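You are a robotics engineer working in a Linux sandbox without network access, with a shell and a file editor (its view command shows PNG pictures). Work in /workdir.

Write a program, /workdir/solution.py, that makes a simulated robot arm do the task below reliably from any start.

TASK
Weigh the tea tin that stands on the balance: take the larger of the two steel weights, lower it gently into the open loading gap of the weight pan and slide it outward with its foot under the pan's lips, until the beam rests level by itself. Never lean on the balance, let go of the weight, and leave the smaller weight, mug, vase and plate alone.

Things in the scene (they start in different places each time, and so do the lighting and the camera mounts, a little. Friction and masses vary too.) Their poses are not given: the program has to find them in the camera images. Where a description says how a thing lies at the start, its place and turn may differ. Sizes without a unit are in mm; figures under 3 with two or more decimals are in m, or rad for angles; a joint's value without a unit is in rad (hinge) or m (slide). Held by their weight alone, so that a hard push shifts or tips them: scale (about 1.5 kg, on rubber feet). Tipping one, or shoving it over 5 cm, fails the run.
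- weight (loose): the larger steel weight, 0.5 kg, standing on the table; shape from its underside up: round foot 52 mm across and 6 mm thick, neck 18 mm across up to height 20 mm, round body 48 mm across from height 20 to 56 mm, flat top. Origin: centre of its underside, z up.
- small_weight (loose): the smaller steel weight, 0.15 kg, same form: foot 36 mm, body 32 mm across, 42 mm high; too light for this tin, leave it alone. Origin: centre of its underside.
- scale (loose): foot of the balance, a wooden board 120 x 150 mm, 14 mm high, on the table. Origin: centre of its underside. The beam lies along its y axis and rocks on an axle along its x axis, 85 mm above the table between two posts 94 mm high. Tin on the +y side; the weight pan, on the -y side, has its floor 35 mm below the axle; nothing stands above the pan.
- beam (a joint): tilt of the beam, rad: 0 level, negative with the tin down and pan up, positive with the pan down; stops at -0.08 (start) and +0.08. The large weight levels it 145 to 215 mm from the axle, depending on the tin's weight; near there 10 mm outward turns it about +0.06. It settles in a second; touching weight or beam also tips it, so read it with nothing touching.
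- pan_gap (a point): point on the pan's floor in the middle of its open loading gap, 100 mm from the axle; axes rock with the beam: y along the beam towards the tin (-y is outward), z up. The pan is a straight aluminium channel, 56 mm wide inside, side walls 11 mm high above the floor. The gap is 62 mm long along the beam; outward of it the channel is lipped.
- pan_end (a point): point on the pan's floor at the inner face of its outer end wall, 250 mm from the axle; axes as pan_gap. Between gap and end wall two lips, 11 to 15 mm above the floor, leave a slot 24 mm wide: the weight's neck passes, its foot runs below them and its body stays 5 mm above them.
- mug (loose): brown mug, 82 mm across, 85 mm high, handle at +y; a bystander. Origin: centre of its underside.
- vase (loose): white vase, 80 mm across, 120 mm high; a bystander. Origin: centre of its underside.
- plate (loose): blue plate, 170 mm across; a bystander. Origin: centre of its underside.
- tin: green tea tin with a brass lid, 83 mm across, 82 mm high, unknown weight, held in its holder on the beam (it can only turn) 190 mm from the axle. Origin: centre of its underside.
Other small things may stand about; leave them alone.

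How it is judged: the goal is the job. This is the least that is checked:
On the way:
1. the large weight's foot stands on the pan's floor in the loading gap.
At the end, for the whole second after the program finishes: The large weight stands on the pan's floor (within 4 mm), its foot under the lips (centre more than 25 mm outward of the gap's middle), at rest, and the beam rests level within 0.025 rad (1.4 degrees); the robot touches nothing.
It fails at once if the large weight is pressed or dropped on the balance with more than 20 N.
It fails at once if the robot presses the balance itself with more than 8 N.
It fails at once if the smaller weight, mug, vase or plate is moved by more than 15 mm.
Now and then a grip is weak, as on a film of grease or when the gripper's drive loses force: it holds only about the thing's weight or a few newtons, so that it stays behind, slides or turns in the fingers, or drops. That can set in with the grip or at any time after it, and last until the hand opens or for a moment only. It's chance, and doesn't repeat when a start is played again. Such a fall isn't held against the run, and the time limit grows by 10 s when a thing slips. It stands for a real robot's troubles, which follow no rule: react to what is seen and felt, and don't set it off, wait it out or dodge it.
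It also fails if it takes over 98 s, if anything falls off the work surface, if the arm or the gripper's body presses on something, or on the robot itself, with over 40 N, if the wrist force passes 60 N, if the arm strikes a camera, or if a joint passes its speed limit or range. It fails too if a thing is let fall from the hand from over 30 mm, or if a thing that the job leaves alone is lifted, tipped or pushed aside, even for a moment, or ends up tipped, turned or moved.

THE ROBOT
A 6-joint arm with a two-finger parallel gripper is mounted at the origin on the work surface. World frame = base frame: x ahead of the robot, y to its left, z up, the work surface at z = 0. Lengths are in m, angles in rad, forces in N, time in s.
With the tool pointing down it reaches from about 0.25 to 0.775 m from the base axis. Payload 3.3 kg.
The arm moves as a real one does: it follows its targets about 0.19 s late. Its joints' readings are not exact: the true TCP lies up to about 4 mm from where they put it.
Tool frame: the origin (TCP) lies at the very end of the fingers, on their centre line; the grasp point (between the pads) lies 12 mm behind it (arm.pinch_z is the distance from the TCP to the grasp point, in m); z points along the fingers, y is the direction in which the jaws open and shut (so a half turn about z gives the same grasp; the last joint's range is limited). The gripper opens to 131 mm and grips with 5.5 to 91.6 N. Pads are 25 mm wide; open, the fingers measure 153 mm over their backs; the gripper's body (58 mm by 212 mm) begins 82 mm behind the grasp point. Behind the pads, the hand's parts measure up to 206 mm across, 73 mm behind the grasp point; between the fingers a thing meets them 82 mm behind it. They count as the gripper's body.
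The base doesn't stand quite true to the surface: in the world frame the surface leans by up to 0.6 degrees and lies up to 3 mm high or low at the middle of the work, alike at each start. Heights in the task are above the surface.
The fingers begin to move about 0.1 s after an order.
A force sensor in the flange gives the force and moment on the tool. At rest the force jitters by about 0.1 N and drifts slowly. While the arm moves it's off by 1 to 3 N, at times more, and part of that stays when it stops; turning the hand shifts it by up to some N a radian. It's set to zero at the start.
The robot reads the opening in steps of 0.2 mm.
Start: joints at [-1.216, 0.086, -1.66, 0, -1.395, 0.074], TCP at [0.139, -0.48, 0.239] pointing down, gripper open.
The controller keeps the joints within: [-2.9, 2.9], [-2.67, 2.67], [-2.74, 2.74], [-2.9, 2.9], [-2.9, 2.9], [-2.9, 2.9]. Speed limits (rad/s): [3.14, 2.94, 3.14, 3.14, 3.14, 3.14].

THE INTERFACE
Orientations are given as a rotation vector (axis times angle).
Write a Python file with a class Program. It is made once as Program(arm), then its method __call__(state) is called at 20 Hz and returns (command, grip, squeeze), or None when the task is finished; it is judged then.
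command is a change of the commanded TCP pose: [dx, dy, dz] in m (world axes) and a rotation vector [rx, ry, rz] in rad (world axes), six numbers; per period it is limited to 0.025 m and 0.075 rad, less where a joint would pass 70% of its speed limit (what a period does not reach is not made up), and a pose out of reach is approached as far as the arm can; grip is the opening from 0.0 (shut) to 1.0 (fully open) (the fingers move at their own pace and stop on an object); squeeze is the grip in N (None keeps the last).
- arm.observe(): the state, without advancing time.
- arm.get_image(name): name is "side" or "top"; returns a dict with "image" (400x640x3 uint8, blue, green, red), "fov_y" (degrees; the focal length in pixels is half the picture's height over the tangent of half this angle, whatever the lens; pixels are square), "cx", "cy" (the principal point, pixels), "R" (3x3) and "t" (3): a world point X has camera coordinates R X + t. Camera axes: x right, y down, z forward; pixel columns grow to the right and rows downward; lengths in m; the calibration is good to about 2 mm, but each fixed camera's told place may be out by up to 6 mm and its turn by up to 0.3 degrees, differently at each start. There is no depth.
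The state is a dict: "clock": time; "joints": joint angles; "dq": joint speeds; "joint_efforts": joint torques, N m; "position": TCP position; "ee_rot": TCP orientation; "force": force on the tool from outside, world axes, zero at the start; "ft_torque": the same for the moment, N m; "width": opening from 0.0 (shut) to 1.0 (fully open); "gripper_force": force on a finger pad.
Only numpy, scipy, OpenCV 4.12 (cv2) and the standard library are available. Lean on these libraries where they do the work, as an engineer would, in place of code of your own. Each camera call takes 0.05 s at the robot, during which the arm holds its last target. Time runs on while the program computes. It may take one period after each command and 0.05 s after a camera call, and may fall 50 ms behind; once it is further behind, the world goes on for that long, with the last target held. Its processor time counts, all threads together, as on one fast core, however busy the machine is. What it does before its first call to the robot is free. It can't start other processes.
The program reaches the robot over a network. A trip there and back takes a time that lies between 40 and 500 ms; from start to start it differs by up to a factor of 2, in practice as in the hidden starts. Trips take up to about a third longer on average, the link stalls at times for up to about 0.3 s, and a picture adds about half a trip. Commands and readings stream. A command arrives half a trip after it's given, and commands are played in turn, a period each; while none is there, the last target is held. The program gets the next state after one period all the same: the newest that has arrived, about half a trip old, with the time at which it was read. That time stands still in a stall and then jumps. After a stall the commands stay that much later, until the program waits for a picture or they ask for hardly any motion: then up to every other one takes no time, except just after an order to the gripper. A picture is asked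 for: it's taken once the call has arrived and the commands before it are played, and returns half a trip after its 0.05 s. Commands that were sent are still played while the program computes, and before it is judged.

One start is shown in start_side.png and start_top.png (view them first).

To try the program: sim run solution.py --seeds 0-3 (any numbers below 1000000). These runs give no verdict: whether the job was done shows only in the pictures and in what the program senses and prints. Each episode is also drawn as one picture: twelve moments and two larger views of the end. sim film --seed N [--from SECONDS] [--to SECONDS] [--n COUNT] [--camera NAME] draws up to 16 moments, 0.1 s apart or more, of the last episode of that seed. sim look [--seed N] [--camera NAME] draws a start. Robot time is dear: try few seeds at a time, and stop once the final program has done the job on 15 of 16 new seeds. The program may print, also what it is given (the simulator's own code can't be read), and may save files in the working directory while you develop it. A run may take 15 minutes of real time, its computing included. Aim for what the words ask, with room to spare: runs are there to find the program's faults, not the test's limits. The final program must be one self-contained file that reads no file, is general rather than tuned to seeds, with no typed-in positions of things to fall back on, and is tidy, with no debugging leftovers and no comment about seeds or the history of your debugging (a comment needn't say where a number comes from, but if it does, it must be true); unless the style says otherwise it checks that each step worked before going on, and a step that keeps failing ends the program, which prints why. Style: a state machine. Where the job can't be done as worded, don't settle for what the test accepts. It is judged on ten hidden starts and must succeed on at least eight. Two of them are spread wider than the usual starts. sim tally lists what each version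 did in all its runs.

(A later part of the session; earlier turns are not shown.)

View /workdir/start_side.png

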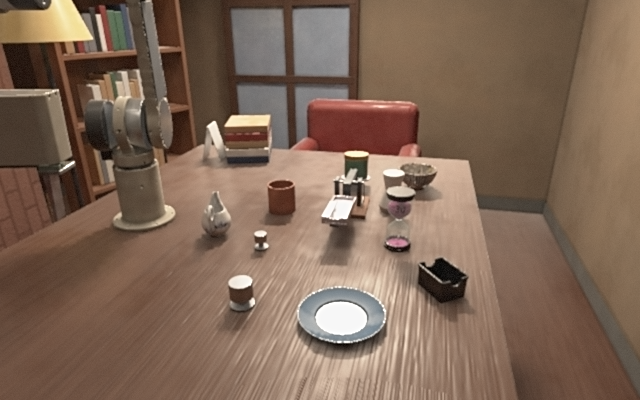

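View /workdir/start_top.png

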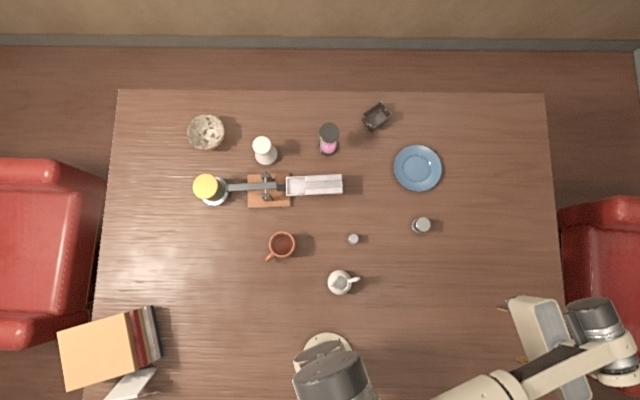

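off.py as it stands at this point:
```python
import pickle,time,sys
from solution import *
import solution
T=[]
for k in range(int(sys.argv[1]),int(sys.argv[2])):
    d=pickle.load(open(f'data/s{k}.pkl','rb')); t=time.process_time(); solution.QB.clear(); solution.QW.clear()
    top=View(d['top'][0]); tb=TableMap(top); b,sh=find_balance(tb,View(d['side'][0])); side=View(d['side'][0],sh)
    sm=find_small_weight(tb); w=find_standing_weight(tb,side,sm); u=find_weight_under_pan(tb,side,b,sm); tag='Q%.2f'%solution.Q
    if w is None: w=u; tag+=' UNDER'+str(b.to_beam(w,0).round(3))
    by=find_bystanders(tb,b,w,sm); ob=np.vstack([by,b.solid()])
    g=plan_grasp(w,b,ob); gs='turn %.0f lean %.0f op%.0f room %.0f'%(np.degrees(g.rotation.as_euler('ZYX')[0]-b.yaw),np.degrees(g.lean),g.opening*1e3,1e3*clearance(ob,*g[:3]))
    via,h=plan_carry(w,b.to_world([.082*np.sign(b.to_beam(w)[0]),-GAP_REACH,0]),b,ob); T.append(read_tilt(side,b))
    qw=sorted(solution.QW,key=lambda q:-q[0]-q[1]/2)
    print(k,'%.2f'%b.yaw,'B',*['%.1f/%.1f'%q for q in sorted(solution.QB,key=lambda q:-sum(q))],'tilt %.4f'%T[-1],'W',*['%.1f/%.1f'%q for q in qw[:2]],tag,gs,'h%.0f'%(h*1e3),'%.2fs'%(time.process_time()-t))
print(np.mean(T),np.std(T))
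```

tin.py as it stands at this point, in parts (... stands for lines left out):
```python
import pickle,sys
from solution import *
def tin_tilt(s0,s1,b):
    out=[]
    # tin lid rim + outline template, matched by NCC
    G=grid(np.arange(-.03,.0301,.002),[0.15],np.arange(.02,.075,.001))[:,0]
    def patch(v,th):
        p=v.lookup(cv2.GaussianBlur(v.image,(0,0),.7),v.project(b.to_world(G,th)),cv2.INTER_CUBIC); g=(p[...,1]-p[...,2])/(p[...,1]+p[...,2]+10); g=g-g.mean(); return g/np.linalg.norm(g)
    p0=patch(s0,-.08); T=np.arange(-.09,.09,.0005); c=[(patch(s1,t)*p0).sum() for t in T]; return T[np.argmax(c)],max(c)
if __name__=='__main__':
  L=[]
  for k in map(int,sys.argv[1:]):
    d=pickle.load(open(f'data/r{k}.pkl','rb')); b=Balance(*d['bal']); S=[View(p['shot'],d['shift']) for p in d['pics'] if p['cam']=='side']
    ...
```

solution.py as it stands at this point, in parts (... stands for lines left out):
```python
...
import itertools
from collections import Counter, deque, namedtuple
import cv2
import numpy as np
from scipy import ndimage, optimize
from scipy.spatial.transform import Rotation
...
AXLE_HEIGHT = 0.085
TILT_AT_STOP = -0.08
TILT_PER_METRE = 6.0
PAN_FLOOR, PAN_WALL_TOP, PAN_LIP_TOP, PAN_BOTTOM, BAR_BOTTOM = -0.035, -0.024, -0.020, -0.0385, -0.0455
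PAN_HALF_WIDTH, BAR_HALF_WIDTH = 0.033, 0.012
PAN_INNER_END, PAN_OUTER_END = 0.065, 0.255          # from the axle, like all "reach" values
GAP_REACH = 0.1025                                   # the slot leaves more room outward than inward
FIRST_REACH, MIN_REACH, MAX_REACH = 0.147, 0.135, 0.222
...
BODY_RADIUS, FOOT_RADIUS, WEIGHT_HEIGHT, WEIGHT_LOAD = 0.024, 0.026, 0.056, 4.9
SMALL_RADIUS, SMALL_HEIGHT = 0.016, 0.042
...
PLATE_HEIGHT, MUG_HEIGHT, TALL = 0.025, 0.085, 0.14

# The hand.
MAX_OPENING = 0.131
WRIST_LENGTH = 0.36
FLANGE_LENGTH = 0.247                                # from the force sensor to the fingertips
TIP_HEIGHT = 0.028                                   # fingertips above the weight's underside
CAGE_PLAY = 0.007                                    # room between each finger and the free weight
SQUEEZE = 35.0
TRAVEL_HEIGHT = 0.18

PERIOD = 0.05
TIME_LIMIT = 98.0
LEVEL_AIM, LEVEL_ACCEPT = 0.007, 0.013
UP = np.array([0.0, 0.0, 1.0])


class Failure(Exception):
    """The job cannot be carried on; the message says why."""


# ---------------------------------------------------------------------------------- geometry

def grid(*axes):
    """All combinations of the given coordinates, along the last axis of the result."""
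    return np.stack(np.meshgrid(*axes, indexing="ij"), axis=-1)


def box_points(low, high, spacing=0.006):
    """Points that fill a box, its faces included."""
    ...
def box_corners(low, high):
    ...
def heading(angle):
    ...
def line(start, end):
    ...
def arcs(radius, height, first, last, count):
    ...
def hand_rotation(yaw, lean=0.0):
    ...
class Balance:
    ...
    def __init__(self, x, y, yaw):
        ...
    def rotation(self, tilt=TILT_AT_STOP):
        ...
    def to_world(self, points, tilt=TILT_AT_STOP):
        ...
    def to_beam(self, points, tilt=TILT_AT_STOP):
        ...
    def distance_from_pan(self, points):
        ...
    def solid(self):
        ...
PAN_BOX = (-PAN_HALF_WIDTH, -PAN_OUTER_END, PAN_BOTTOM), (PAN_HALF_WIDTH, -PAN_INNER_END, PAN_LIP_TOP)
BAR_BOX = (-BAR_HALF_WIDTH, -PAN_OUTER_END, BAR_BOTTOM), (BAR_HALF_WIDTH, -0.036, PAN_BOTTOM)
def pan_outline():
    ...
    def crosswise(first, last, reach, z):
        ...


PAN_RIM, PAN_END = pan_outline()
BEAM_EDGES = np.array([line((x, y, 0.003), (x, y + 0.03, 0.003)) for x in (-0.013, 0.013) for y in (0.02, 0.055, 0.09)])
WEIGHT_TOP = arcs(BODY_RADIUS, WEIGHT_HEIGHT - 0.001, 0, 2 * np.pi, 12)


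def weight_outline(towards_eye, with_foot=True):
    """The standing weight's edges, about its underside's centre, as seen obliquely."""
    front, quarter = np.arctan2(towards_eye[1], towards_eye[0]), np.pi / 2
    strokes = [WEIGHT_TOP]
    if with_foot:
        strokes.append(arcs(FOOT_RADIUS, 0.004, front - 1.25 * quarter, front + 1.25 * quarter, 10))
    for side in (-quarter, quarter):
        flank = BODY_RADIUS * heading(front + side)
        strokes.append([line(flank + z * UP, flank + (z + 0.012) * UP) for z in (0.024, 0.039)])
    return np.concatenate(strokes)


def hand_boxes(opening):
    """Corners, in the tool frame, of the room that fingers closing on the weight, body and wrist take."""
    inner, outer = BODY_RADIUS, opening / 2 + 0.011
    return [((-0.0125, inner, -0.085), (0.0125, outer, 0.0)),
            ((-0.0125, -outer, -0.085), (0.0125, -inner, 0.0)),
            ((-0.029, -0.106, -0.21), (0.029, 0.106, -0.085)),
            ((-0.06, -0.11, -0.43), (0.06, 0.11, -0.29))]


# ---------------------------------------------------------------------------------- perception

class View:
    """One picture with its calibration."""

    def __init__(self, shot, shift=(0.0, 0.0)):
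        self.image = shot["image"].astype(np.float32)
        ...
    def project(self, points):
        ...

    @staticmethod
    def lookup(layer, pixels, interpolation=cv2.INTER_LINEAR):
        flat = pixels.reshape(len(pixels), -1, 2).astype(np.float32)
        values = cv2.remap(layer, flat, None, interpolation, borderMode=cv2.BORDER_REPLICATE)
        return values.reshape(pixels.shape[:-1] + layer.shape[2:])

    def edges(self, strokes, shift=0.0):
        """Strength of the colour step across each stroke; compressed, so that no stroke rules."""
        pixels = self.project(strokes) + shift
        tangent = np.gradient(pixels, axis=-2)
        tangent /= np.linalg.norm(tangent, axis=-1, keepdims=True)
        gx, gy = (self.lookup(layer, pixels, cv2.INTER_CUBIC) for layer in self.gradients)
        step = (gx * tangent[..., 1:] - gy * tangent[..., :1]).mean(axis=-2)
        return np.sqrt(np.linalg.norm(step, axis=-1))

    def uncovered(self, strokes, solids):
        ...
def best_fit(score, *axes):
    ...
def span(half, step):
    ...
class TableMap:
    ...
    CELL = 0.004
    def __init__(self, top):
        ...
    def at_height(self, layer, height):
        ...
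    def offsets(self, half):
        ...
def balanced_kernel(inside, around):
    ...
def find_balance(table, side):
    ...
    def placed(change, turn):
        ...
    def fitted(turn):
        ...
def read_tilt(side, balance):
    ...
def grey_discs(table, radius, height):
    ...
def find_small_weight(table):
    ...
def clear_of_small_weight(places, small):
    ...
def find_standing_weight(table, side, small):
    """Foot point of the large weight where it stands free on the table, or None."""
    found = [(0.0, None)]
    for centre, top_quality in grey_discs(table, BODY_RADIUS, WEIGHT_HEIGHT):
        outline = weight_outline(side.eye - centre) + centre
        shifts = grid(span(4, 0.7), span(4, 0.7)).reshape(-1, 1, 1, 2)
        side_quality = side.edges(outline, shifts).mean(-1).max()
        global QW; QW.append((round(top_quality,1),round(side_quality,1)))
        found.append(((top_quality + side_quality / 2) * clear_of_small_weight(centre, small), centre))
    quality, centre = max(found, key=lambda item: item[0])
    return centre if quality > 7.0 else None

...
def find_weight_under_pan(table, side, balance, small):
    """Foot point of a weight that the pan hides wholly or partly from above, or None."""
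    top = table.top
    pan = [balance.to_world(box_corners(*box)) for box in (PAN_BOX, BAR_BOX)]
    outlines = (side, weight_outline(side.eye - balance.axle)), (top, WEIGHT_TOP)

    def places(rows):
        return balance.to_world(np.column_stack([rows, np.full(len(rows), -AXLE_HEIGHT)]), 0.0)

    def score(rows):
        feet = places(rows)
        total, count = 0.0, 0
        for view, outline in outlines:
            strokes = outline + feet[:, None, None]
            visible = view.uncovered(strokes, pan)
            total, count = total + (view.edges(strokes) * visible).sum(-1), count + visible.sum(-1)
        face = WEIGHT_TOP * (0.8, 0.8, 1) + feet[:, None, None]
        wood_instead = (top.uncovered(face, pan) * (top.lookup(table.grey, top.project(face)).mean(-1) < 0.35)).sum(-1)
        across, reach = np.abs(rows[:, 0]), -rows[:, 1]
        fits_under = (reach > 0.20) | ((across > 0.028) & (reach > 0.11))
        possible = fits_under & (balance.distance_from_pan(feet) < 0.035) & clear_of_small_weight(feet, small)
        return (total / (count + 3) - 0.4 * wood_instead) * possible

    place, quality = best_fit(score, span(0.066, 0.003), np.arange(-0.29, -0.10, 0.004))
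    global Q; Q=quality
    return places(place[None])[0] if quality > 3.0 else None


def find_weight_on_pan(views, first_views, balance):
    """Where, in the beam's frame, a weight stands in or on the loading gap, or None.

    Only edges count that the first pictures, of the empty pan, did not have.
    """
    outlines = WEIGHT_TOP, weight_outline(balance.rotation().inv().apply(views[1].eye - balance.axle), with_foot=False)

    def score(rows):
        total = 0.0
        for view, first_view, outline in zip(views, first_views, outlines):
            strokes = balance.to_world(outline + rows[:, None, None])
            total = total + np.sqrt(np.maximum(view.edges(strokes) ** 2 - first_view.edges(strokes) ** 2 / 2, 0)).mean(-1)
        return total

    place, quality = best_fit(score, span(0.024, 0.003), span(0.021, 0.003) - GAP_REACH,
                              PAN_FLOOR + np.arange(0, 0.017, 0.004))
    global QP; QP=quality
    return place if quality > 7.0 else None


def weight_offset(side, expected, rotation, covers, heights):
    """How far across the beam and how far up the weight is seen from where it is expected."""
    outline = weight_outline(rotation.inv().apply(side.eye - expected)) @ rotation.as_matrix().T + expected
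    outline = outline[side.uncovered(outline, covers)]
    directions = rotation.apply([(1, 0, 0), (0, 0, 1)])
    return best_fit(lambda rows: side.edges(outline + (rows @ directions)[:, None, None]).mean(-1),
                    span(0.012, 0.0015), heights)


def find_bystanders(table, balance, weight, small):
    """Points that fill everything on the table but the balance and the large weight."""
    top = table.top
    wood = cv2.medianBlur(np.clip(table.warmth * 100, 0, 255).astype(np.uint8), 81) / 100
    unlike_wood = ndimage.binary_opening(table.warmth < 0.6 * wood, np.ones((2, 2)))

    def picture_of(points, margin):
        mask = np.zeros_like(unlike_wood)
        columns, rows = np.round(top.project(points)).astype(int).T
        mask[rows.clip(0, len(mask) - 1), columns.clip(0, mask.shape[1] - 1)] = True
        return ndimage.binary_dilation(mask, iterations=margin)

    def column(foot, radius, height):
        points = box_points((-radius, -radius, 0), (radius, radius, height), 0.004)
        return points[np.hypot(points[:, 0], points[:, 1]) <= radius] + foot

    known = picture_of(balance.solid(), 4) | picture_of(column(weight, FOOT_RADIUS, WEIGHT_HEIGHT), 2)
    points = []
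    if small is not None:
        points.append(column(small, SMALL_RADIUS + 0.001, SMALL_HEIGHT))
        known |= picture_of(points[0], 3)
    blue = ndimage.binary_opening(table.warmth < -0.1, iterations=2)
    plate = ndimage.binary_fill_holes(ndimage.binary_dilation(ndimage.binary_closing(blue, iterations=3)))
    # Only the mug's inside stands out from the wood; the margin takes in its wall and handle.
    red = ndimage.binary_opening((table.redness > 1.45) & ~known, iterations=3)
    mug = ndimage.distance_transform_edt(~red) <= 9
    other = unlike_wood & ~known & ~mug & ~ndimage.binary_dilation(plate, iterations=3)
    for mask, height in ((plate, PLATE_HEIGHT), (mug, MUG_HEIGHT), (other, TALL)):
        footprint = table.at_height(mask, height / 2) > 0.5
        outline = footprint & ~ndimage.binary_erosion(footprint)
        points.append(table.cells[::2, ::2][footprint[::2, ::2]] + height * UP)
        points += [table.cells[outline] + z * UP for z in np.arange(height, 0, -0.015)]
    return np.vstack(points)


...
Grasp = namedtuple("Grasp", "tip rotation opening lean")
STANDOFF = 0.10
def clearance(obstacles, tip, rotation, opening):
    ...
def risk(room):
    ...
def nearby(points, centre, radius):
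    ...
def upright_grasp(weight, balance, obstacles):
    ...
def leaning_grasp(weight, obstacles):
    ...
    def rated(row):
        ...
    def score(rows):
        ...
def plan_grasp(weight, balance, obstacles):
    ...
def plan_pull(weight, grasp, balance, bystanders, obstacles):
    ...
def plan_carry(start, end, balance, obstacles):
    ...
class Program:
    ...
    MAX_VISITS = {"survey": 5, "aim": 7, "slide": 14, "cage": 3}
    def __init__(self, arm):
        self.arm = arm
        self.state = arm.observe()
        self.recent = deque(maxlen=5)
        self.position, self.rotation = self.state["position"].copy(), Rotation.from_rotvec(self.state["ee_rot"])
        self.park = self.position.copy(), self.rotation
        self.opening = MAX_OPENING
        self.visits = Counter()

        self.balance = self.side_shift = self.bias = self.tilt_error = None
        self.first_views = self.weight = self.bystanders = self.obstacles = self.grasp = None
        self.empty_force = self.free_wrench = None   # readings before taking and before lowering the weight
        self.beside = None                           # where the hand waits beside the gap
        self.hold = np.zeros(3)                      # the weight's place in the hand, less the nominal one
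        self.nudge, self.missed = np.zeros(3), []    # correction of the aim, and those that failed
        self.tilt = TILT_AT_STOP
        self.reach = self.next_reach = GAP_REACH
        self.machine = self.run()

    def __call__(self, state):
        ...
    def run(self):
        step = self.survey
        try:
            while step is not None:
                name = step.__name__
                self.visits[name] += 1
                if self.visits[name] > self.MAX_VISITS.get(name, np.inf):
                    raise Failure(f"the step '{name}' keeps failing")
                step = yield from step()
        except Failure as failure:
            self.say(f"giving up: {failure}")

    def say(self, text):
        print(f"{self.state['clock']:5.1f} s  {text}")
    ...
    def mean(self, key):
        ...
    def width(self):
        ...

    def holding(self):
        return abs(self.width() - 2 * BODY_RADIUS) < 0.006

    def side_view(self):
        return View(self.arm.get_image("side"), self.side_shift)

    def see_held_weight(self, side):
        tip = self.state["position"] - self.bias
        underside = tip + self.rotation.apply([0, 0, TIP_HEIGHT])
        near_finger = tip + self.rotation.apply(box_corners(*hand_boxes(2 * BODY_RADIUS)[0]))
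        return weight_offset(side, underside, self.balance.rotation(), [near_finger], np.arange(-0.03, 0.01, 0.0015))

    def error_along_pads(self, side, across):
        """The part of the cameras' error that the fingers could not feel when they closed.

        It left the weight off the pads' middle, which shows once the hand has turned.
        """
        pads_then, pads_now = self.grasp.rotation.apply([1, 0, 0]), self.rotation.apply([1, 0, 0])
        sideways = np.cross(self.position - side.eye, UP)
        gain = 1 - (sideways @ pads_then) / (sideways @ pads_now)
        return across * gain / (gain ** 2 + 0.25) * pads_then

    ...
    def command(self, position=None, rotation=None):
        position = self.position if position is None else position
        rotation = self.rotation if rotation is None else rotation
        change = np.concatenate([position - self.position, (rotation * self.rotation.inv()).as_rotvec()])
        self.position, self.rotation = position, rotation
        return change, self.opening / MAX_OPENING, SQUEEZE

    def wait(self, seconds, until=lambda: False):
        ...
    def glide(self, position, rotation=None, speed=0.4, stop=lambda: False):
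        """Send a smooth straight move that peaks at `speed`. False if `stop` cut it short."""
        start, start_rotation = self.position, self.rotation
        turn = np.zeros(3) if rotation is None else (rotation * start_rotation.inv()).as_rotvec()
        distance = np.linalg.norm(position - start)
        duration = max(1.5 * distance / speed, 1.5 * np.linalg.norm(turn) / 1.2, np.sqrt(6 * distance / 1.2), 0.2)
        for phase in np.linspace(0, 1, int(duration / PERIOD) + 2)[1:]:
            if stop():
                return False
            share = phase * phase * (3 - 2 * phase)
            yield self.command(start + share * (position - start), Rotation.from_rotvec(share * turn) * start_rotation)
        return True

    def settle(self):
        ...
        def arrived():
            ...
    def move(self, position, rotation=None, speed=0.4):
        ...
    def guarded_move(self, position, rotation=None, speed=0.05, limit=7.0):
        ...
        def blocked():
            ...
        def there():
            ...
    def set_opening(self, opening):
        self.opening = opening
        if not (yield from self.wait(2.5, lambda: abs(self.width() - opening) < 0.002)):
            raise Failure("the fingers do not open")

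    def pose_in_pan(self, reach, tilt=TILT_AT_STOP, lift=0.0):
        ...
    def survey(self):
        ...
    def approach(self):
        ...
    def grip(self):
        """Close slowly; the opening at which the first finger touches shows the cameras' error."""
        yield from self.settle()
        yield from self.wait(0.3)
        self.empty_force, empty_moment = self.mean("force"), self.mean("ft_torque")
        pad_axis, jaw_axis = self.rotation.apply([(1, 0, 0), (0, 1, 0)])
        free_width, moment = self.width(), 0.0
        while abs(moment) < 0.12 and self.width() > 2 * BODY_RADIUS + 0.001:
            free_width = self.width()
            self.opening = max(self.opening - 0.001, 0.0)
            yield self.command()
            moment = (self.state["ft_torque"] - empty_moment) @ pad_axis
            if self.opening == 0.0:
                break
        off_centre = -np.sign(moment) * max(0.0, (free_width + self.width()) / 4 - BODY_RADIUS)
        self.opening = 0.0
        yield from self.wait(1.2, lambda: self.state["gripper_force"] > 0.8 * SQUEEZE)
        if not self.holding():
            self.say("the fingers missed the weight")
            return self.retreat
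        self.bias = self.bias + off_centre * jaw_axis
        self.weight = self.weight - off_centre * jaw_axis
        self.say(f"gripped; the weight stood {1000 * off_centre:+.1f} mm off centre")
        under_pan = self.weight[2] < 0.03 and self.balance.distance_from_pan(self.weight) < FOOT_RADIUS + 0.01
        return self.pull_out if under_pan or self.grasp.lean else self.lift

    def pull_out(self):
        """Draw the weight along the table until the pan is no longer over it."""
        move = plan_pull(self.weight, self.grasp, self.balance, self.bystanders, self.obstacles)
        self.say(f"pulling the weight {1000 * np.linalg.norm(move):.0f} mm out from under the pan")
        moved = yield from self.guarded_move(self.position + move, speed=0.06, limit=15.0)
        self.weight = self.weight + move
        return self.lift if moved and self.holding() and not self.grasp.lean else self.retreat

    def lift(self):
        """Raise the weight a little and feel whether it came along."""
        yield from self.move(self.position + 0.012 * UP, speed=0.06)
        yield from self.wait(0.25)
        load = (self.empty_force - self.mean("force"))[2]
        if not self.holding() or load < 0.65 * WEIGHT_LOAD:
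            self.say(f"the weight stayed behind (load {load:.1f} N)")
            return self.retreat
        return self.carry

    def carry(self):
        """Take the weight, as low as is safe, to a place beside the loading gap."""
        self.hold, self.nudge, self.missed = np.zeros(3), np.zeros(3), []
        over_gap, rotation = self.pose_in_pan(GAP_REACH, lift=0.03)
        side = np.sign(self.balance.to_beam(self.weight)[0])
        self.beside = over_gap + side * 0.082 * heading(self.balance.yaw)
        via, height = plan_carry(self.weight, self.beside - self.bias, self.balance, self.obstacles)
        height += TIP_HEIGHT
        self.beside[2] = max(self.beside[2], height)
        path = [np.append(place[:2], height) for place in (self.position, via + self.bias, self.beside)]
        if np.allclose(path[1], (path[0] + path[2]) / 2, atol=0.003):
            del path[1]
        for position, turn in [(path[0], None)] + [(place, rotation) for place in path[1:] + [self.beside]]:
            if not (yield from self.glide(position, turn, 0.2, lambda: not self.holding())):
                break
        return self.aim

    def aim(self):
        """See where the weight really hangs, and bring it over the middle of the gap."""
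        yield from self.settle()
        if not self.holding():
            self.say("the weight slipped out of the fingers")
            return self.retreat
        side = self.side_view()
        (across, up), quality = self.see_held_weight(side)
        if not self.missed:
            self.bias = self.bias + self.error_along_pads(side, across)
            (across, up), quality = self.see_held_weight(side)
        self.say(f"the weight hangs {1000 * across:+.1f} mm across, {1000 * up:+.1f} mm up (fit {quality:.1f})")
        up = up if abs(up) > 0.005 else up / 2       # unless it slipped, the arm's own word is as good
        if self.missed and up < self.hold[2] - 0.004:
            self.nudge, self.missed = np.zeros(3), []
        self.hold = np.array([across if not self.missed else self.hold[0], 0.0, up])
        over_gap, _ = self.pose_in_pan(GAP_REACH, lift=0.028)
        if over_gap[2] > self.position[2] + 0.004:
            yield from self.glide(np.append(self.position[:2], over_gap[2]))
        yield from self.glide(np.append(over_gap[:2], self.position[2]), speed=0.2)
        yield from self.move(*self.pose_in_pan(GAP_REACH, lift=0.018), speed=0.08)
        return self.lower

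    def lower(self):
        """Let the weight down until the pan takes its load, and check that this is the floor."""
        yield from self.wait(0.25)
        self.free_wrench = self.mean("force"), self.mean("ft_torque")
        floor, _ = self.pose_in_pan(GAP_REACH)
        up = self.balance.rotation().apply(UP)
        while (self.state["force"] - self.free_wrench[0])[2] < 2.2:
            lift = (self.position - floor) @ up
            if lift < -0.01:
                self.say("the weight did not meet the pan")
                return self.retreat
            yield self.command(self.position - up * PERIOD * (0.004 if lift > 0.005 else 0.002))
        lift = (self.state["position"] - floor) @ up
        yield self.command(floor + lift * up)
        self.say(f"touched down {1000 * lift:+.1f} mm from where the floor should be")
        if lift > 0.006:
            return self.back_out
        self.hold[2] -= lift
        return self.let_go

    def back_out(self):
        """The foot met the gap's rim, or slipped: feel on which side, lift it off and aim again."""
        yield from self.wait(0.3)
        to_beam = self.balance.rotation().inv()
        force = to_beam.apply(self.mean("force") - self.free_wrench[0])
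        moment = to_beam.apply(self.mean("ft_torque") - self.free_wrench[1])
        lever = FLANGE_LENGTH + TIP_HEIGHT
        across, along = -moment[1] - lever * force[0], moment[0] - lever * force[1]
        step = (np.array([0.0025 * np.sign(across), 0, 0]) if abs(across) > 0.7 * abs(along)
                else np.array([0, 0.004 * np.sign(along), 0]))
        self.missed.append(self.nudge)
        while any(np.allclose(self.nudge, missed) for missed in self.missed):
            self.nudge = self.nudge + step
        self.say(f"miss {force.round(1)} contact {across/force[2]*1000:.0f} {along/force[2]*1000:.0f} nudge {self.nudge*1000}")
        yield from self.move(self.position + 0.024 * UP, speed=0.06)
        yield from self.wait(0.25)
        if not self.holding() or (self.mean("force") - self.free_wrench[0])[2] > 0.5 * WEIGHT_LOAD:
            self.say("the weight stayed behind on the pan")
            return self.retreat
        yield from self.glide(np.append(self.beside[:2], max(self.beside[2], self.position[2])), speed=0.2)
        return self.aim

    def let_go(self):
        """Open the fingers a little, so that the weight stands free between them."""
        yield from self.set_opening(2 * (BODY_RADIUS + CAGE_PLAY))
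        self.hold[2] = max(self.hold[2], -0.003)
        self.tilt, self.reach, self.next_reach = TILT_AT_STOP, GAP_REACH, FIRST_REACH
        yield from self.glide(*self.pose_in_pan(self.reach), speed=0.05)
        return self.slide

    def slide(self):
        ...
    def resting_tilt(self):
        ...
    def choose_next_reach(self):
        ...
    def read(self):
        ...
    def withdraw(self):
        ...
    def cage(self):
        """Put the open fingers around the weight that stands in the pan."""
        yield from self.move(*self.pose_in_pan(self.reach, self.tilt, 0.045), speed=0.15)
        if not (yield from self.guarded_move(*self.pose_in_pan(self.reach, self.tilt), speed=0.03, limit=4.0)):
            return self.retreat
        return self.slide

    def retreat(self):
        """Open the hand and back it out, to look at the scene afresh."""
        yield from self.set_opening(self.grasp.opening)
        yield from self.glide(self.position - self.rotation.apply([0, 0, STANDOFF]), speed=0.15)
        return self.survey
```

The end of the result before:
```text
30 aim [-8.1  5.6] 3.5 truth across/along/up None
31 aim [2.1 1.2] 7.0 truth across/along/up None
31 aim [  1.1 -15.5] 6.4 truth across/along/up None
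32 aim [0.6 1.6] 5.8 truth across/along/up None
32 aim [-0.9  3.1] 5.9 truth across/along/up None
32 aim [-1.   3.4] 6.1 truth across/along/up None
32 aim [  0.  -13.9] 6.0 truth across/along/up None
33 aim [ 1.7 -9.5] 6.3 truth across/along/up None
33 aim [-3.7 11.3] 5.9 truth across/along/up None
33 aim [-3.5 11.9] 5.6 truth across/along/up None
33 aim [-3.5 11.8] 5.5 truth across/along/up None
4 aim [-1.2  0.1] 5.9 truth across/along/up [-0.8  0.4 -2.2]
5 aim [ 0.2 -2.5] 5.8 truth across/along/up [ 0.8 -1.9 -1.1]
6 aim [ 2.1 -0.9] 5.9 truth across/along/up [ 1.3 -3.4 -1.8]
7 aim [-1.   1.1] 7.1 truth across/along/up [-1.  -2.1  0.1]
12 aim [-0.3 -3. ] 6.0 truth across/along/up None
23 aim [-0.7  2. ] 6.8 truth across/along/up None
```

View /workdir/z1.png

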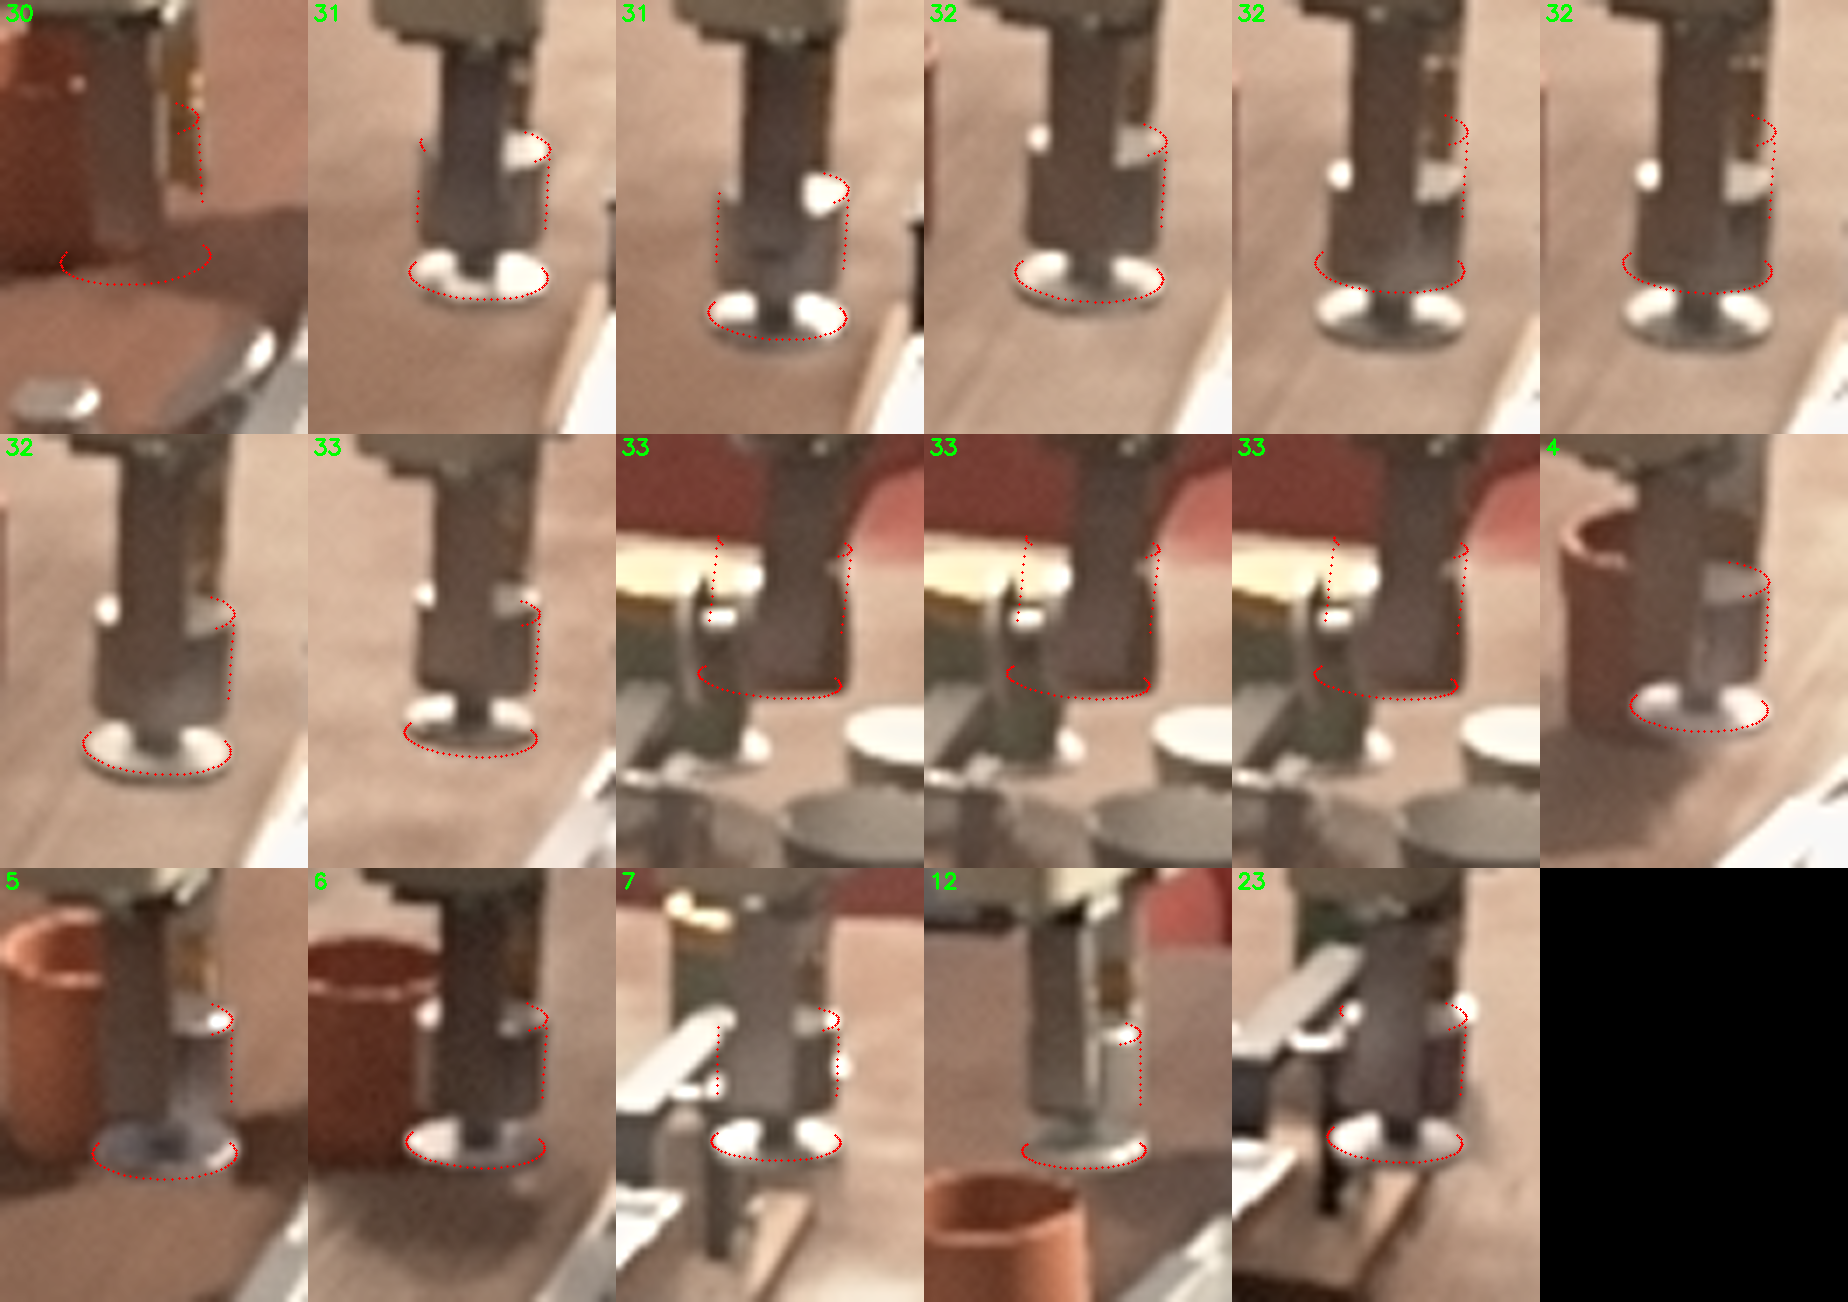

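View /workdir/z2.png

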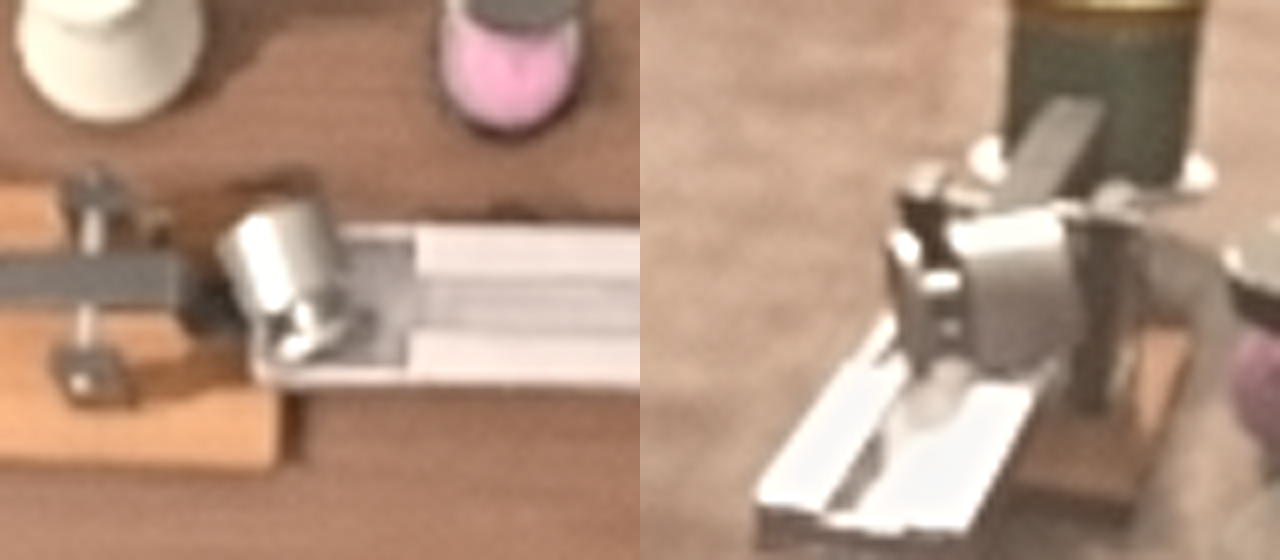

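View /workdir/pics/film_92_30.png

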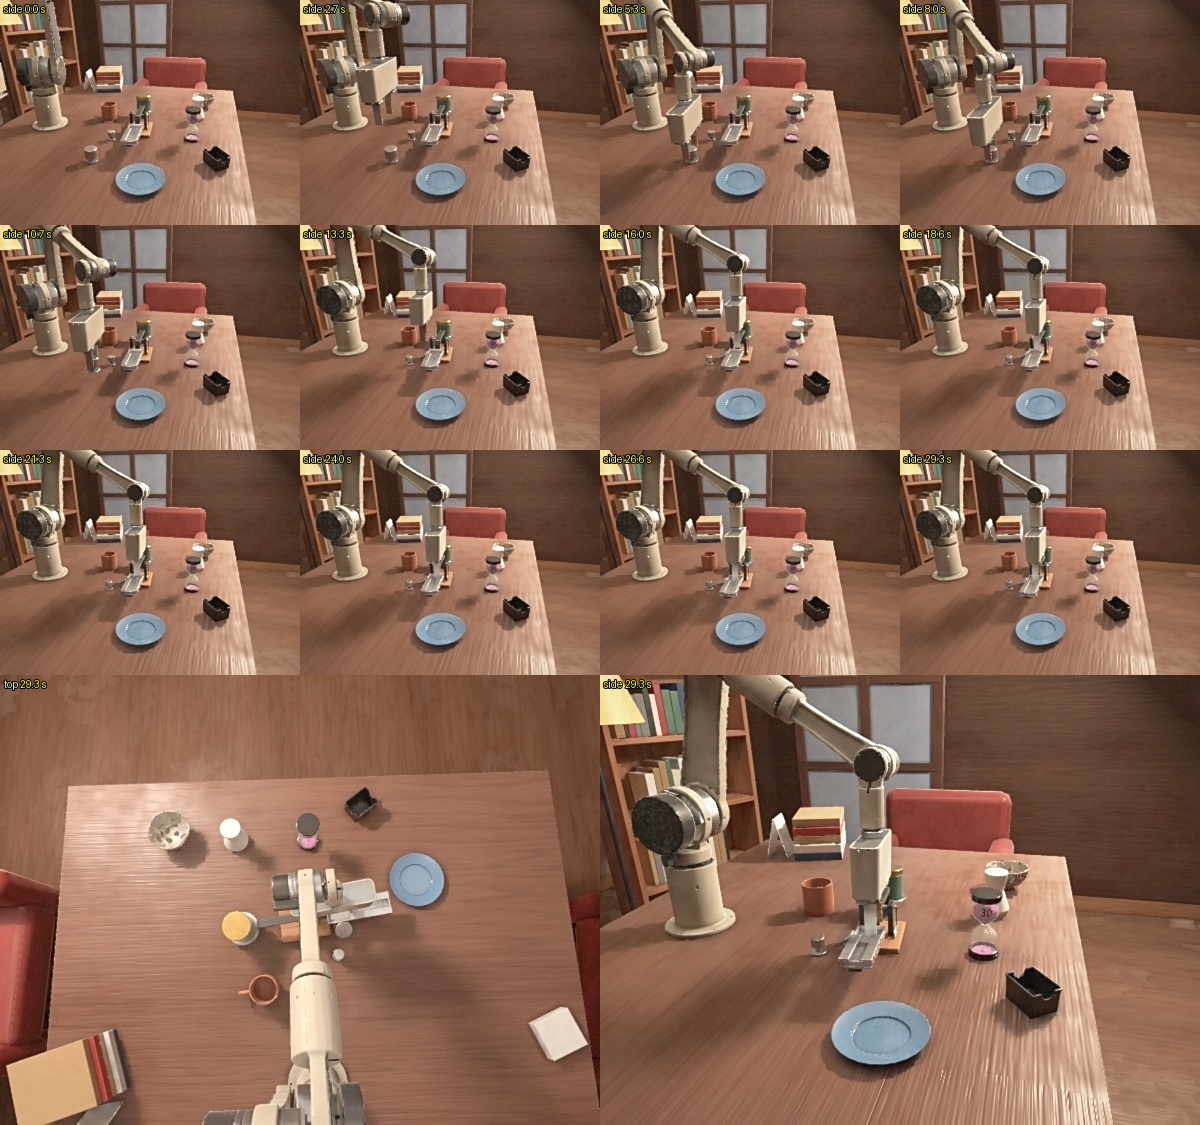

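```bash
cd /workdir; cat > h2.py <<'E'
import pickle,sys
from solution import *
np.set_printoptions(suppress=True,precision=1,linewidth=200)
def steps(v,strokes):
    px=v.project(strokes); t=np.gradient(px,axis=-2); t/=np.linalg.norm(t,axis=-1,keepdims=True)
    gx,gy=(v.lookup(l,px,cv2.INTER_CUBIC) for l in v.gradients)
    return (gx*t[...,1:]-gy*t[...,:1]).mean(-2)
def model(te,foot=True):
    f=np.arctan2(te[1],te[0]); q=np.pi/2; P=[]
    P+=[(arcs(.024,.055,f-q,f+q,8),1),(arcs(.024,.056,f+q,f+3*q,8),0)]
    for s in(-q,q):
        fl=.024*heading(f+s); P.append((np.array([line(fl+z*UP,fl+(z+.012)*UP) for z in(.024,.039)]),0))
    P.append((arcs(.024,.0205,f-.9*q,f+.9*q,8),-1))
    if foot:
        P+=[(arcs(.026,.0055,f-.8*q,f+.8*q,6),1),(arcs(.026,.0055,f+.8*q,f+1.4*q,2),0),(arcs(.026,.0055,f-1.4*q,f-.8*q,2),0),(arcs(.026,0,f-.8*q,f+.8*q,6),0)]
    return np.concatenate([p for p,_ in P]),np.concatenate([[s]*len(p) for p,s in P])
def run(side,un,M,nf,foot,xs,zs):
    ol,sg=model(M.inv().apply(side.eye-un),foot); ol=ol@M.as_matrix().T+un; ok=side.uncovered(ol,nf); ol,sg=ol[ok],sg[ok]; D=M.apply([(1,0,0),(0,0,1)])
    def sc(rows):
        s=steps(side,ol+(rows@D)[:,None,None]); e=np.sqrt(np.linalg.norm(s,axis=-1)); return (e*np.where(sg*s.sum(-1)<0,WRONG,1)).mean(-1)
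    o,q=best_fit(sc,xs,zs); G=grid(xs,zs).reshape(-1,2); S=sc(G); far=abs(G[:,1]-o[1])>.0045
    return o*1e3,q,S[far].max(),G[far][S[far].argmax(),1]*1e3
WRONG=float(sys.argv[1])
for k in (0,1,2,3,4,5,6,7,12,23,30,31,32,33):
    d=pickle.load(open(f'data/r{k}.pkl','rb')); b=Balance(*d['bal'])
    for p in [p for p in d['pics'] if p['step'] in('aim','lower')][:4]:
            side=View(p['shot'],d['shift']); R=Rotation.from_quat(p['rot']); tip=p['st']['position']-p['bias']; un=tip+R.apply([0,0,TIP_HEIGHT])
            nf=tip+R.apply(box_corners((-.0125,.024,-.085),(.0125,.031,0))); tr=''
            if 'probe' in d['extra']:
                c,out,h=d['extra']['probe']; nom=b.to_beam(c-p['bias']); tr=np.array([(out[1]-out[0])/2-nom[0]*1e3,h[2]*1e3])
            print(k,p['step'],'%s q%.1f 2nd %.1f@%.0f'%run(side,un,b.rotation(),[nf],True,span(.012,.0015),np.arange(-.03,.012,.0015)),'| nofoot %s q%.1f 2nd %.1f@%.0f'%run(side,un,b.rotation(),[nf],False,span(.003,.0015)+(.002 if k in(0,1,3) else 0),np.arange(-.024,.008,.0015)),'truth',tr)
E
python3 h2.py -0.5
```

```text
0 aim [2.2 0. ] q6.0 2nd 4.2@6 | nofoot [-0.6 -0.9] q6.0 2nd 4.5@-6 truth 
0 lower [ 0.8 -0.9] q6.2 2nd 4.8@5 | nofoot [-1.6 -0.9] q6.3 2nd 4.7@-22 truth 
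0 lower [-1.3  0.2] q5.5 2nd 5.0@-18 | nofoot [-1.8 -1.8] q6.5 2nd 4.4@-19 truth 
1 aim [ 2.6 -0.3] q3.9 2nd 3.1@-6 | nofoot [ 2.1 -6.9] q4.4 2nd 3.9@-1 truth [ 1.  -0.8]
1 lower [ 2.5 -1. ] q4.2 2nd 3.9@-9 | nofoot [ -2.2 -15.1] q4.3 2nd 4.1@-1 truth [ 1.  -0.8]
1 lower [ 2.1 -2.2] q4.1 2nd 3.4@-7 | nofoot [  1.1 -13.5] q4.8 2nd 4.4@0 truth [ 1.  -0.8]
2 aim [-1.6  1.9] q5.4 2nd 3.8@8 | nofoot [-2.5  0.3] q6.4 2nd 3.4@-4 truth [-0.6  0.4]
2 lower [  0.3 -25.5] q4.7 2nd 4.4@2 | nofoot [-2.5 -0.8] q4.2 2nd 3.7@-22 truth [-0.6  0.4]
2 lower [  7.5 -13.7] q4.2 2nd 4.1@3 | nofoot [-2.8 -1.4] q4.3 2nd 3.9@-22 truth [-0.6  0.4]
3 aim [ 1.9 -0.1] q6.6 2nd 4.8@5 | nofoot [ 1.8 -1.3] q7.3 2nd 5.4@-6 truth [ 1.7 -2.1]
3 lower [ 0.6 -0.6] q6.3 2nd 4.2@5 | nofoot [ 0.2 -1.3] q5.5 2nd 4.6@-24 truth [ 1.7 -2.1]
3 lower [ 0.9 -2.2] q6.9 2nd 5.0@3 | nofoot [ -3.6 -25.8] q5.9 2nd 5.0@-3 truth [ 1.7 -2.1]
4 aim [-1.2 -0.1] q5.2 2nd 4.1@5 | nofoot [-1.4 -0.1] q5.4 2nd 3.8@5 truth [-0.8 -2.2]
5 aim [ 1.2 -1.1] q4.1 2nd 3.1@-6 | nofoot [ 0.  -3.2] q4.5 2nd 3.5@-13 truth [ 0.8 -1.1]
6 aim [ 2.  -0.1] q5.4 2nd 3.4@5 | nofoot [ 1.6 -0.2] q4.8 2nd 3.5@5 truth [ 1.3 -1.8]
7 aim [-1.   0.7] q6.7 2nd 5.0@-4 | nofoot [-0.7  0.3] q7.2 2nd 5.1@-4 truth [-1.   0.1]
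12 aim [-0.1 -3.5] q4.9 2nd 3.9@-9 | nofoot [ 0.1 -3.6] q4.4 2nd 4.2@-12 truth 
23 aim [-0.3  1.2] q6.4 2nd 5.0@6 | nofoot [-1.3  0. ] q6.8 2nd 6.1@6 truth 
30 aim [ 14.7 -33. ] q3.3 2nd 2.4@-28 | nofoot [ -2.1 -22.3] q2.6 2nd 1.8@-16 truth 
31 aim [2.1 2. ] q6.2 2nd 5.1@-3 | nofoot [1.1 0.3] q6.3 2nd 4.2@6 truth 
31 aim [  0.5 -16.9] q5.5 2nd 4.9@-12 | nofoot [  0.1 -17.6] q6.2 2nd 4.4@-22 truth 
32 aim [ 0.  -0.5] q5.5 2nd 4.6@5 | nofoot [-2.3 -2. ] q6.1 2nd 4.8@3 truth 
32 aim [ -0.3 -14.7] q5.8 2nd 4.5@-9 | nofoot [ -0.5 -14.6] q6.3 2nd 4.0@-9 truth 
32 aim [ -0.3 -14.8] q5.9 2nd 4.4@-9 | nofoot [ -0.7 -14.7] q6.7 2nd 4.0@-9 truth 
32 aim [ -0.2 -15.5] q5.9 2nd 4.2@-10 | nofoot [ -0.4 -15.2] q5.6 2nd 4.0@-10 truth 
33 aim [ 1. -3.] q5.9 2nd 4.7@2 | nofoot [ 0.9 -3.6] q7.0 2nd 5.5@-9 truth 
33 aim [-13.2 -29. ] q3.6 2nd 3.3@-6 | nofoot [-2.9 -5.8] q5.1 2nd 3.5@0 truth 
33 aim [-13.4 -28.4] q3.6 2nd 3.2@-22 | nofoot [-3.1 -5.6] q5.0 2nd 4.2@0 truth 
33 aim [-13.7 -28.7] q3.7 2nd 3.2@-24 | nofoot [-3.  -5.8] q4.9 2nd 4.1@0 truth
```

```bash
cd /workdir; python3 - <<'E'
s=open('solution.py').read()
def between(a,b,new):
    global s
    i=s.index(a); j=s.index(b,i); s=s[:i]+new+s[j:]
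def rep(a,b):
    global s
    assert s.count(a)==1,(a,s.count(a)); s=s.replace(a,b)
rep('''message says why."""
''','''message says why."""


class Slipped(Exception):
    """The fingers have lost the weight."""
''')
between("def weight_outline(","def hand_boxes",'''def weight_outline(towards_eye, with_foot=True):
    """The standing weight's edges about its underside's centre, as seen obliquely, and their shading.

    Level faces mirror the lights and flanks the table. The shading of a stroke is +1 where the
    picture is brighter above it, -1 where it is brighter below, and 0 where that depends on the ground.
    """
    front = np.arctan2(towards_eye[1], towards_eye[0])

    def rim(radius, height, first, last, count):
        return arcs(radius, height, front + np.radians(first), front + np.radians(last), count)

    flanks = [line(flank + z * UP, flank + (z + 0.012) * UP) for z in (0.024, 0.039)
              for flank in (BODY_RADIUS * heading(front - np.pi / 2), BODY_RADIUS * heading(front + np.pi / 2))]
    parts = [(rim(BODY_RADIUS, WEIGHT_HEIGHT - 0.001, -90, 90, 8), 1), (rim(BODY_RADIUS, WEIGHT_HEIGHT, 90, 270, 8), 0),
             (flanks, 0), (rim(BODY_RADIUS, 0.0205, -80, 80, 8), -1)]
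    if with_foot:
        parts += [(rim(FOOT_RADIUS, 0.0055, -72, 72, 6), 1), (rim(FOOT_RADIUS, 0.0, -72, 72, 6), 0),
                  (rim(FOOT_RADIUS, 0.0055, 72, 126, 2), 0), (rim(FOOT_RADIUS, 0.0055, -126, -72, 2), 0)]
    return (np.concatenate([strokes for strokes, _ in parts]),
            np.concatenate([np.full(len(strokes), shading) for strokes, shading in parts]))


''')
rep('''    def edges(self, strokes, shift=0.0):
        """Strength of the colour step across each stroke; compressed, so that no stroke rules."""''','''    def edges(self, strokes, shift=0.0, shading=0):
        """Strength of the colour step across each stroke; compressed, so that no stroke rules.

        A step that goes against the stroke's expected shading counts against it.
        """''')
rep("return np.sqrt(np.linalg.norm(step, axis=-1))","return np.sqrt(np.linalg.norm(step, axis=-1)) * np.where(shading * step.sum(axis=-1) < 0, -0.5, 1.0)")
rep("outline = weight_outline(side.eye - centre) + centre","outline, shading = weight_outline(side.eye - centre)")
rep("side.edges(outline, shifts).mean","side.edges(outline + centre, shifts, shading).mean")
rep("outlines = (side, weight_outline(side.eye - balance.axle)), (top, WEIGHT_TOP)","outlines = (side, *weight_outline(side.eye - balance.axle)), (top, WEIGHT_TOP, 0)")
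rep("for view, outline in outlines:","for view, outline, shading in outlines:")
rep("(view.edges(strokes) * visible)","(view.edges(strokes, shading=shading) * visible)")
between("    outlines = WEIGHT_TOP, weight_outline(","    place, quality = best_fit(score, span(0.024",'''    towards_eye = balance.rotation().inv().apply(views[1].eye - balance.axle)
    outlines = (WEIGHT_TOP, 0), weight_outline(towards_eye, with_foot=False)

    def score(rows):
        total = 0.0
        for view, first_view, (outline, shading) in zip(views, first_views, outlines):
            strokes = balance.to_world(outline + rows[:, None, None])
            new = view.edges(strokes, shading=shading) - 0.5 * first_view.edges(strokes)
            total = total + np.minimum(new, 3.0).mean(-1)
        return total

''')
rep("return place if quality > 7.0 else None","return place if quality > 3.0 else None")
between("def weight_offset(","def find_bystanders",'''def weight_offset(side, expected, rotation, finger, widths, heights, with_foot):
    """How far across the beam and how far up a held weight is from `expected`, and how well it shows."""
    outline, shading = weight_outline(rotation.inv().apply(side.eye - expected), with_foot)
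    outline = outline @ rotation.as_matrix().T + expected
    visible = side.uncovered(outline, [finger])
    directions = rotation.apply([(1, 0, 0), (0, 0, 1)])

    def score(rows):
        return side.edges(outline[visible] + (rows @ directions)[:, None, None], shading=shading[visible]).mean(-1)

    offset, quality = best_fit(score, widths, heights)
    return np.clip(offset, (widths[0], heights[0]), (widths[-1], heights[-1])), quality


''')
between("    def see_held_weight","    def error_along_pads",'''    def see_held_weight(self, side, widths, heights, with_foot=True):
        """Search these offsets from its nominal place in the hand for the weight."""
        tip = self.state["position"] - self.bias
        underside = tip + self.rotation.apply([0, 0, TIP_HEIGHT])
        finger = box_corners((-0.0125, BODY_RADIUS, -0.085), (0.0125, BODY_RADIUS + 0.007, 0.0))
        return weight_offset(side, underside, self.balance.rotation(), tip + self.rotation.apply(finger),
                             widths, heights, with_foot)

''')
between("    def aim(self):","    def lower(self):",'''    def aim(self):
        """See where the weight really hangs, and bring it over the middle of the gap."""
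        yield from self.settle()
        side = self.side_view()
        search = span(0.012, 0.0015), np.arange(-0.027, 0.0061, 0.0015)
        (across, up), quality = self.see_held_weight(side, *search)
        if not self.aimed:
            self.bias = self.bias + self.error_along_pads(side, across)
            (across, up), quality = self.see_held_weight(side, *search)
        self.say(f"the weight hangs {1000 * across:+.1f} mm across and {1000 * up:+.1f} mm up in the hand ({quality:.1f})")
        if up < self.hold[2] - 0.005:                # it has slid down, which explains any earlier miss
            self.nudge, self.missed = np.zeros(3), []
        self.aimed, self.hold = True, np.array([self.hold[0] if self.missed else across, 0.0, up])
        over_gap, _ = self.pose_in_pan(GAP_REACH, lift=0.028)
        if over_gap[2] > self.position[2] + 0.004:
            yield from self.glide(np.append(self.position[:2], over_gap[2]), speed=0.05)
            return self.aim
        yield from self.glide(np.append(over_gap[:2], self.position[2]), speed=0.2)
        yield from self.move(*self.pose_in_pan(GAP_REACH, lift=0.018), speed=0.08)
        return self.lower

''')
rep("""        self.hold, self.nudge, self.missed = np.zeros(3), np.zeros(3), []
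""","""        self.hold, self.nudge, self.missed, self.aimed = np.zeros(3), np.zeros(3), [], False
""")
rep("        self.tilt = TILT_AT_STOP\n        self.reach =","        self.carrying = self.aimed = False\n        self.tilt = TILT_AT_STOP\n        self.reach =")
rep("""            if not (yield from self.glide(position, turn, 0.2, lambda: not self.holding())):
                break
""","""            yield from self.glide(position, turn, speed=0.2)
""")
rep("if lift < -0.01:","if lift < -0.009:")
rep("""        if lift > 0.006:
            return self.back_out
""","""        if lift > 0.006 and not self.slid_onto_floor(lift):
            return self.back_out
""")
rep("    def error_along_pads",'''    def slid_onto_floor(self, lift):
        """After an early touch: does the weight clearly show on the floor, rather than on the rim?"""
        side = self.side_view()
        on_floor, on_rim = (self.see_held_weight(side, self.hold[0] + span(0.002, 0.001), height + span(0.002, 0.001), False)[1]
                            for height in (self.hold[2] - lift, self.hold[2]))
        print("floor/rim", on_floor, on_rim)
        return on_floor > on_rim + 1.0

    def error_along_pads''')
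rep("""        yield from self.wait(0.3)
        to_beam =""","""        yield from self.wait(0.4)
        to_beam =""")
rep("""                step = yield from step()
""","""                try:
                    step = yield from step()
                except Slipped:
                    self.say("the weight slipped out of the fingers")
                    step = self.retreat
""")
rep("""        position = self.position if position is None else position
""","""        if self.carrying and not self.holding():
            raise Slipped
        position = self.position if position is None else position
""")
rep("np.sqrt(6 * distance / 1.2), 0.2)","np.sqrt(6 * distance / acceleration), 0.2)")
rep("        duration = max(","        acceleration = 0.7 if self.carrying else 1.2\n        duration = max(")
rep("        self.opening = opening\n","        self.opening, self.carrying = opening, False\n")
rep("        self.bias = self.bias + off_centre","        self.carrying = True\n        self.bias = self.bias + off_centre")
rep("if moved and self.holding() and not","if moved and not")
rep("if not self.holding() or load <","if load <")
rep("""if not self.holding() or (self.mean""","""if (self.mean""")
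rep("self.set_opening(self.grasp.opening)","self.set_opening(max(self.opening, CAGE_OPENING))")
rep("self.set_opening(2 * (BODY_RADIUS + CAGE_PLAY))","self.set_opening(CAGE_OPENING)")
between("CAGE_PLAY =","SQUEEZE","CAGE_OPENING = 0.062                                 # leaves the weight free between the fingers\n")
rep("""        yield from self.move(*self.pose_in_pan(self.reach, self.tilt, 0.045), speed=0.15)
""","""        above, rotation = self.pose_in_pan(self.reach, self.tilt, 0.045)
        self.opening = 0.07
        yield from self.glide(np.append(above[:2], TRAVEL_HEIGHT), rotation, speed=0.5)
        yield from self.move(above, speed=0.2)
        yield from self.wait(0.2)
""")
rep("speed=0.03, limit=4.0)):","speed=0.025, limit=4.0)):")
open('solution.py','w').write(s)
E
OMP_NUM_THREADS=1 python3 off.py 0 80 > off.log; grep -E "UNDER|Q(2.[6-9]|[345])" off.log | cut -d' ' -f1,11-; python3 - <<'E'
import re
a=[];b=[]
for l in open('/workdir/off.log'):
    m=re.search(r' W (\S+)/(\S+) (\S+)/(\S+)',l)
    if m:
        v=list(map(float,m.groups())); (b if 'UNDER' in l else a).append((round(v[0]+v[1]/2,1),l[:2])); b.append((round(v[2]+v[3]/2,1),l[:2]))
print(sorted(a)[:4],sorted(b)[-4:])
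E
cat > pp.py <<'E'
import pickle,sys
from solution import *
import solution
for k in map(int,sys.argv[1:]):
    d=pickle.load(open(f'data/r{k}.pkl','rb')); b=Balance(*d['bal']); P=[p for p in d['pics'] if p['step']=='survey']
    V=[(View(P[i]['shot']),View(P[i+1]['shot'],d['shift'])) for i in range(0,len(P),2)]
    for v in V[1:]: print(k,find_weight_on_pan(v,V[0],b),solution.QP)
E
python3 pp.py 7 12 23 33
```

```text
1 Q2.71 turn -0 lean 0 op90 room 33 h32 0.94s
12 Q3.62 UNDER[-0.005 -0.248 -0.085] turn -72 lean 71 op76 room 14 h103 1.66s
23 Q4.66 UNDER[ 0.015 -0.226 -0.085] turn -81 lean 77 op76 room 5 h103 1.54s
27 Q4.84 turn 0 lean 0 op90 room 22 h32 0.96s
35 Q2.77 turn -0 lean 0 op90 room 33 h43 0.97s
42 Q2.76 turn 0 lean 0 op90 room 33 h32 1.04s
46 Q3.04 turn 0 lean 0 op90 room 28 h32 0.89s
47 Q3.18 turn 60 lean 0 op90 room 22 h45 0.86s
56 Q3.17 turn 0 lean 0 op90 room 33 h32 0.93s
72 Q3.69 UNDER[-0.001 -0.224 -0.085] turn 53 lean 61 op76 room 10 h103 1.35s
76 Q2.61 turn 0 lean 0 op90 room 33 h32 0.90s
[(8.2, '79'), (8.3, '43'), (8.5, '71'), (8.8, '1 ')] [(5.7, '57'), (5.8, '45'), (6.0, '6 '), (6.8, '27')]
7 [ 0.01245901 -0.09716631 -0.02389057] 4.377085124989291
7 [ 0.01244274 -0.09724793 -0.02388392] 4.360409993909148
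12 [-0.01454673 -0.09601979 -0.03030311] 4.034270078207571
23 [ 0.01813677 -0.08484024 -0.02659565] 4.097509010705502
33 [ 0.00086295 -0.1112834  -0.0403435 ] 4.875134501996124
```

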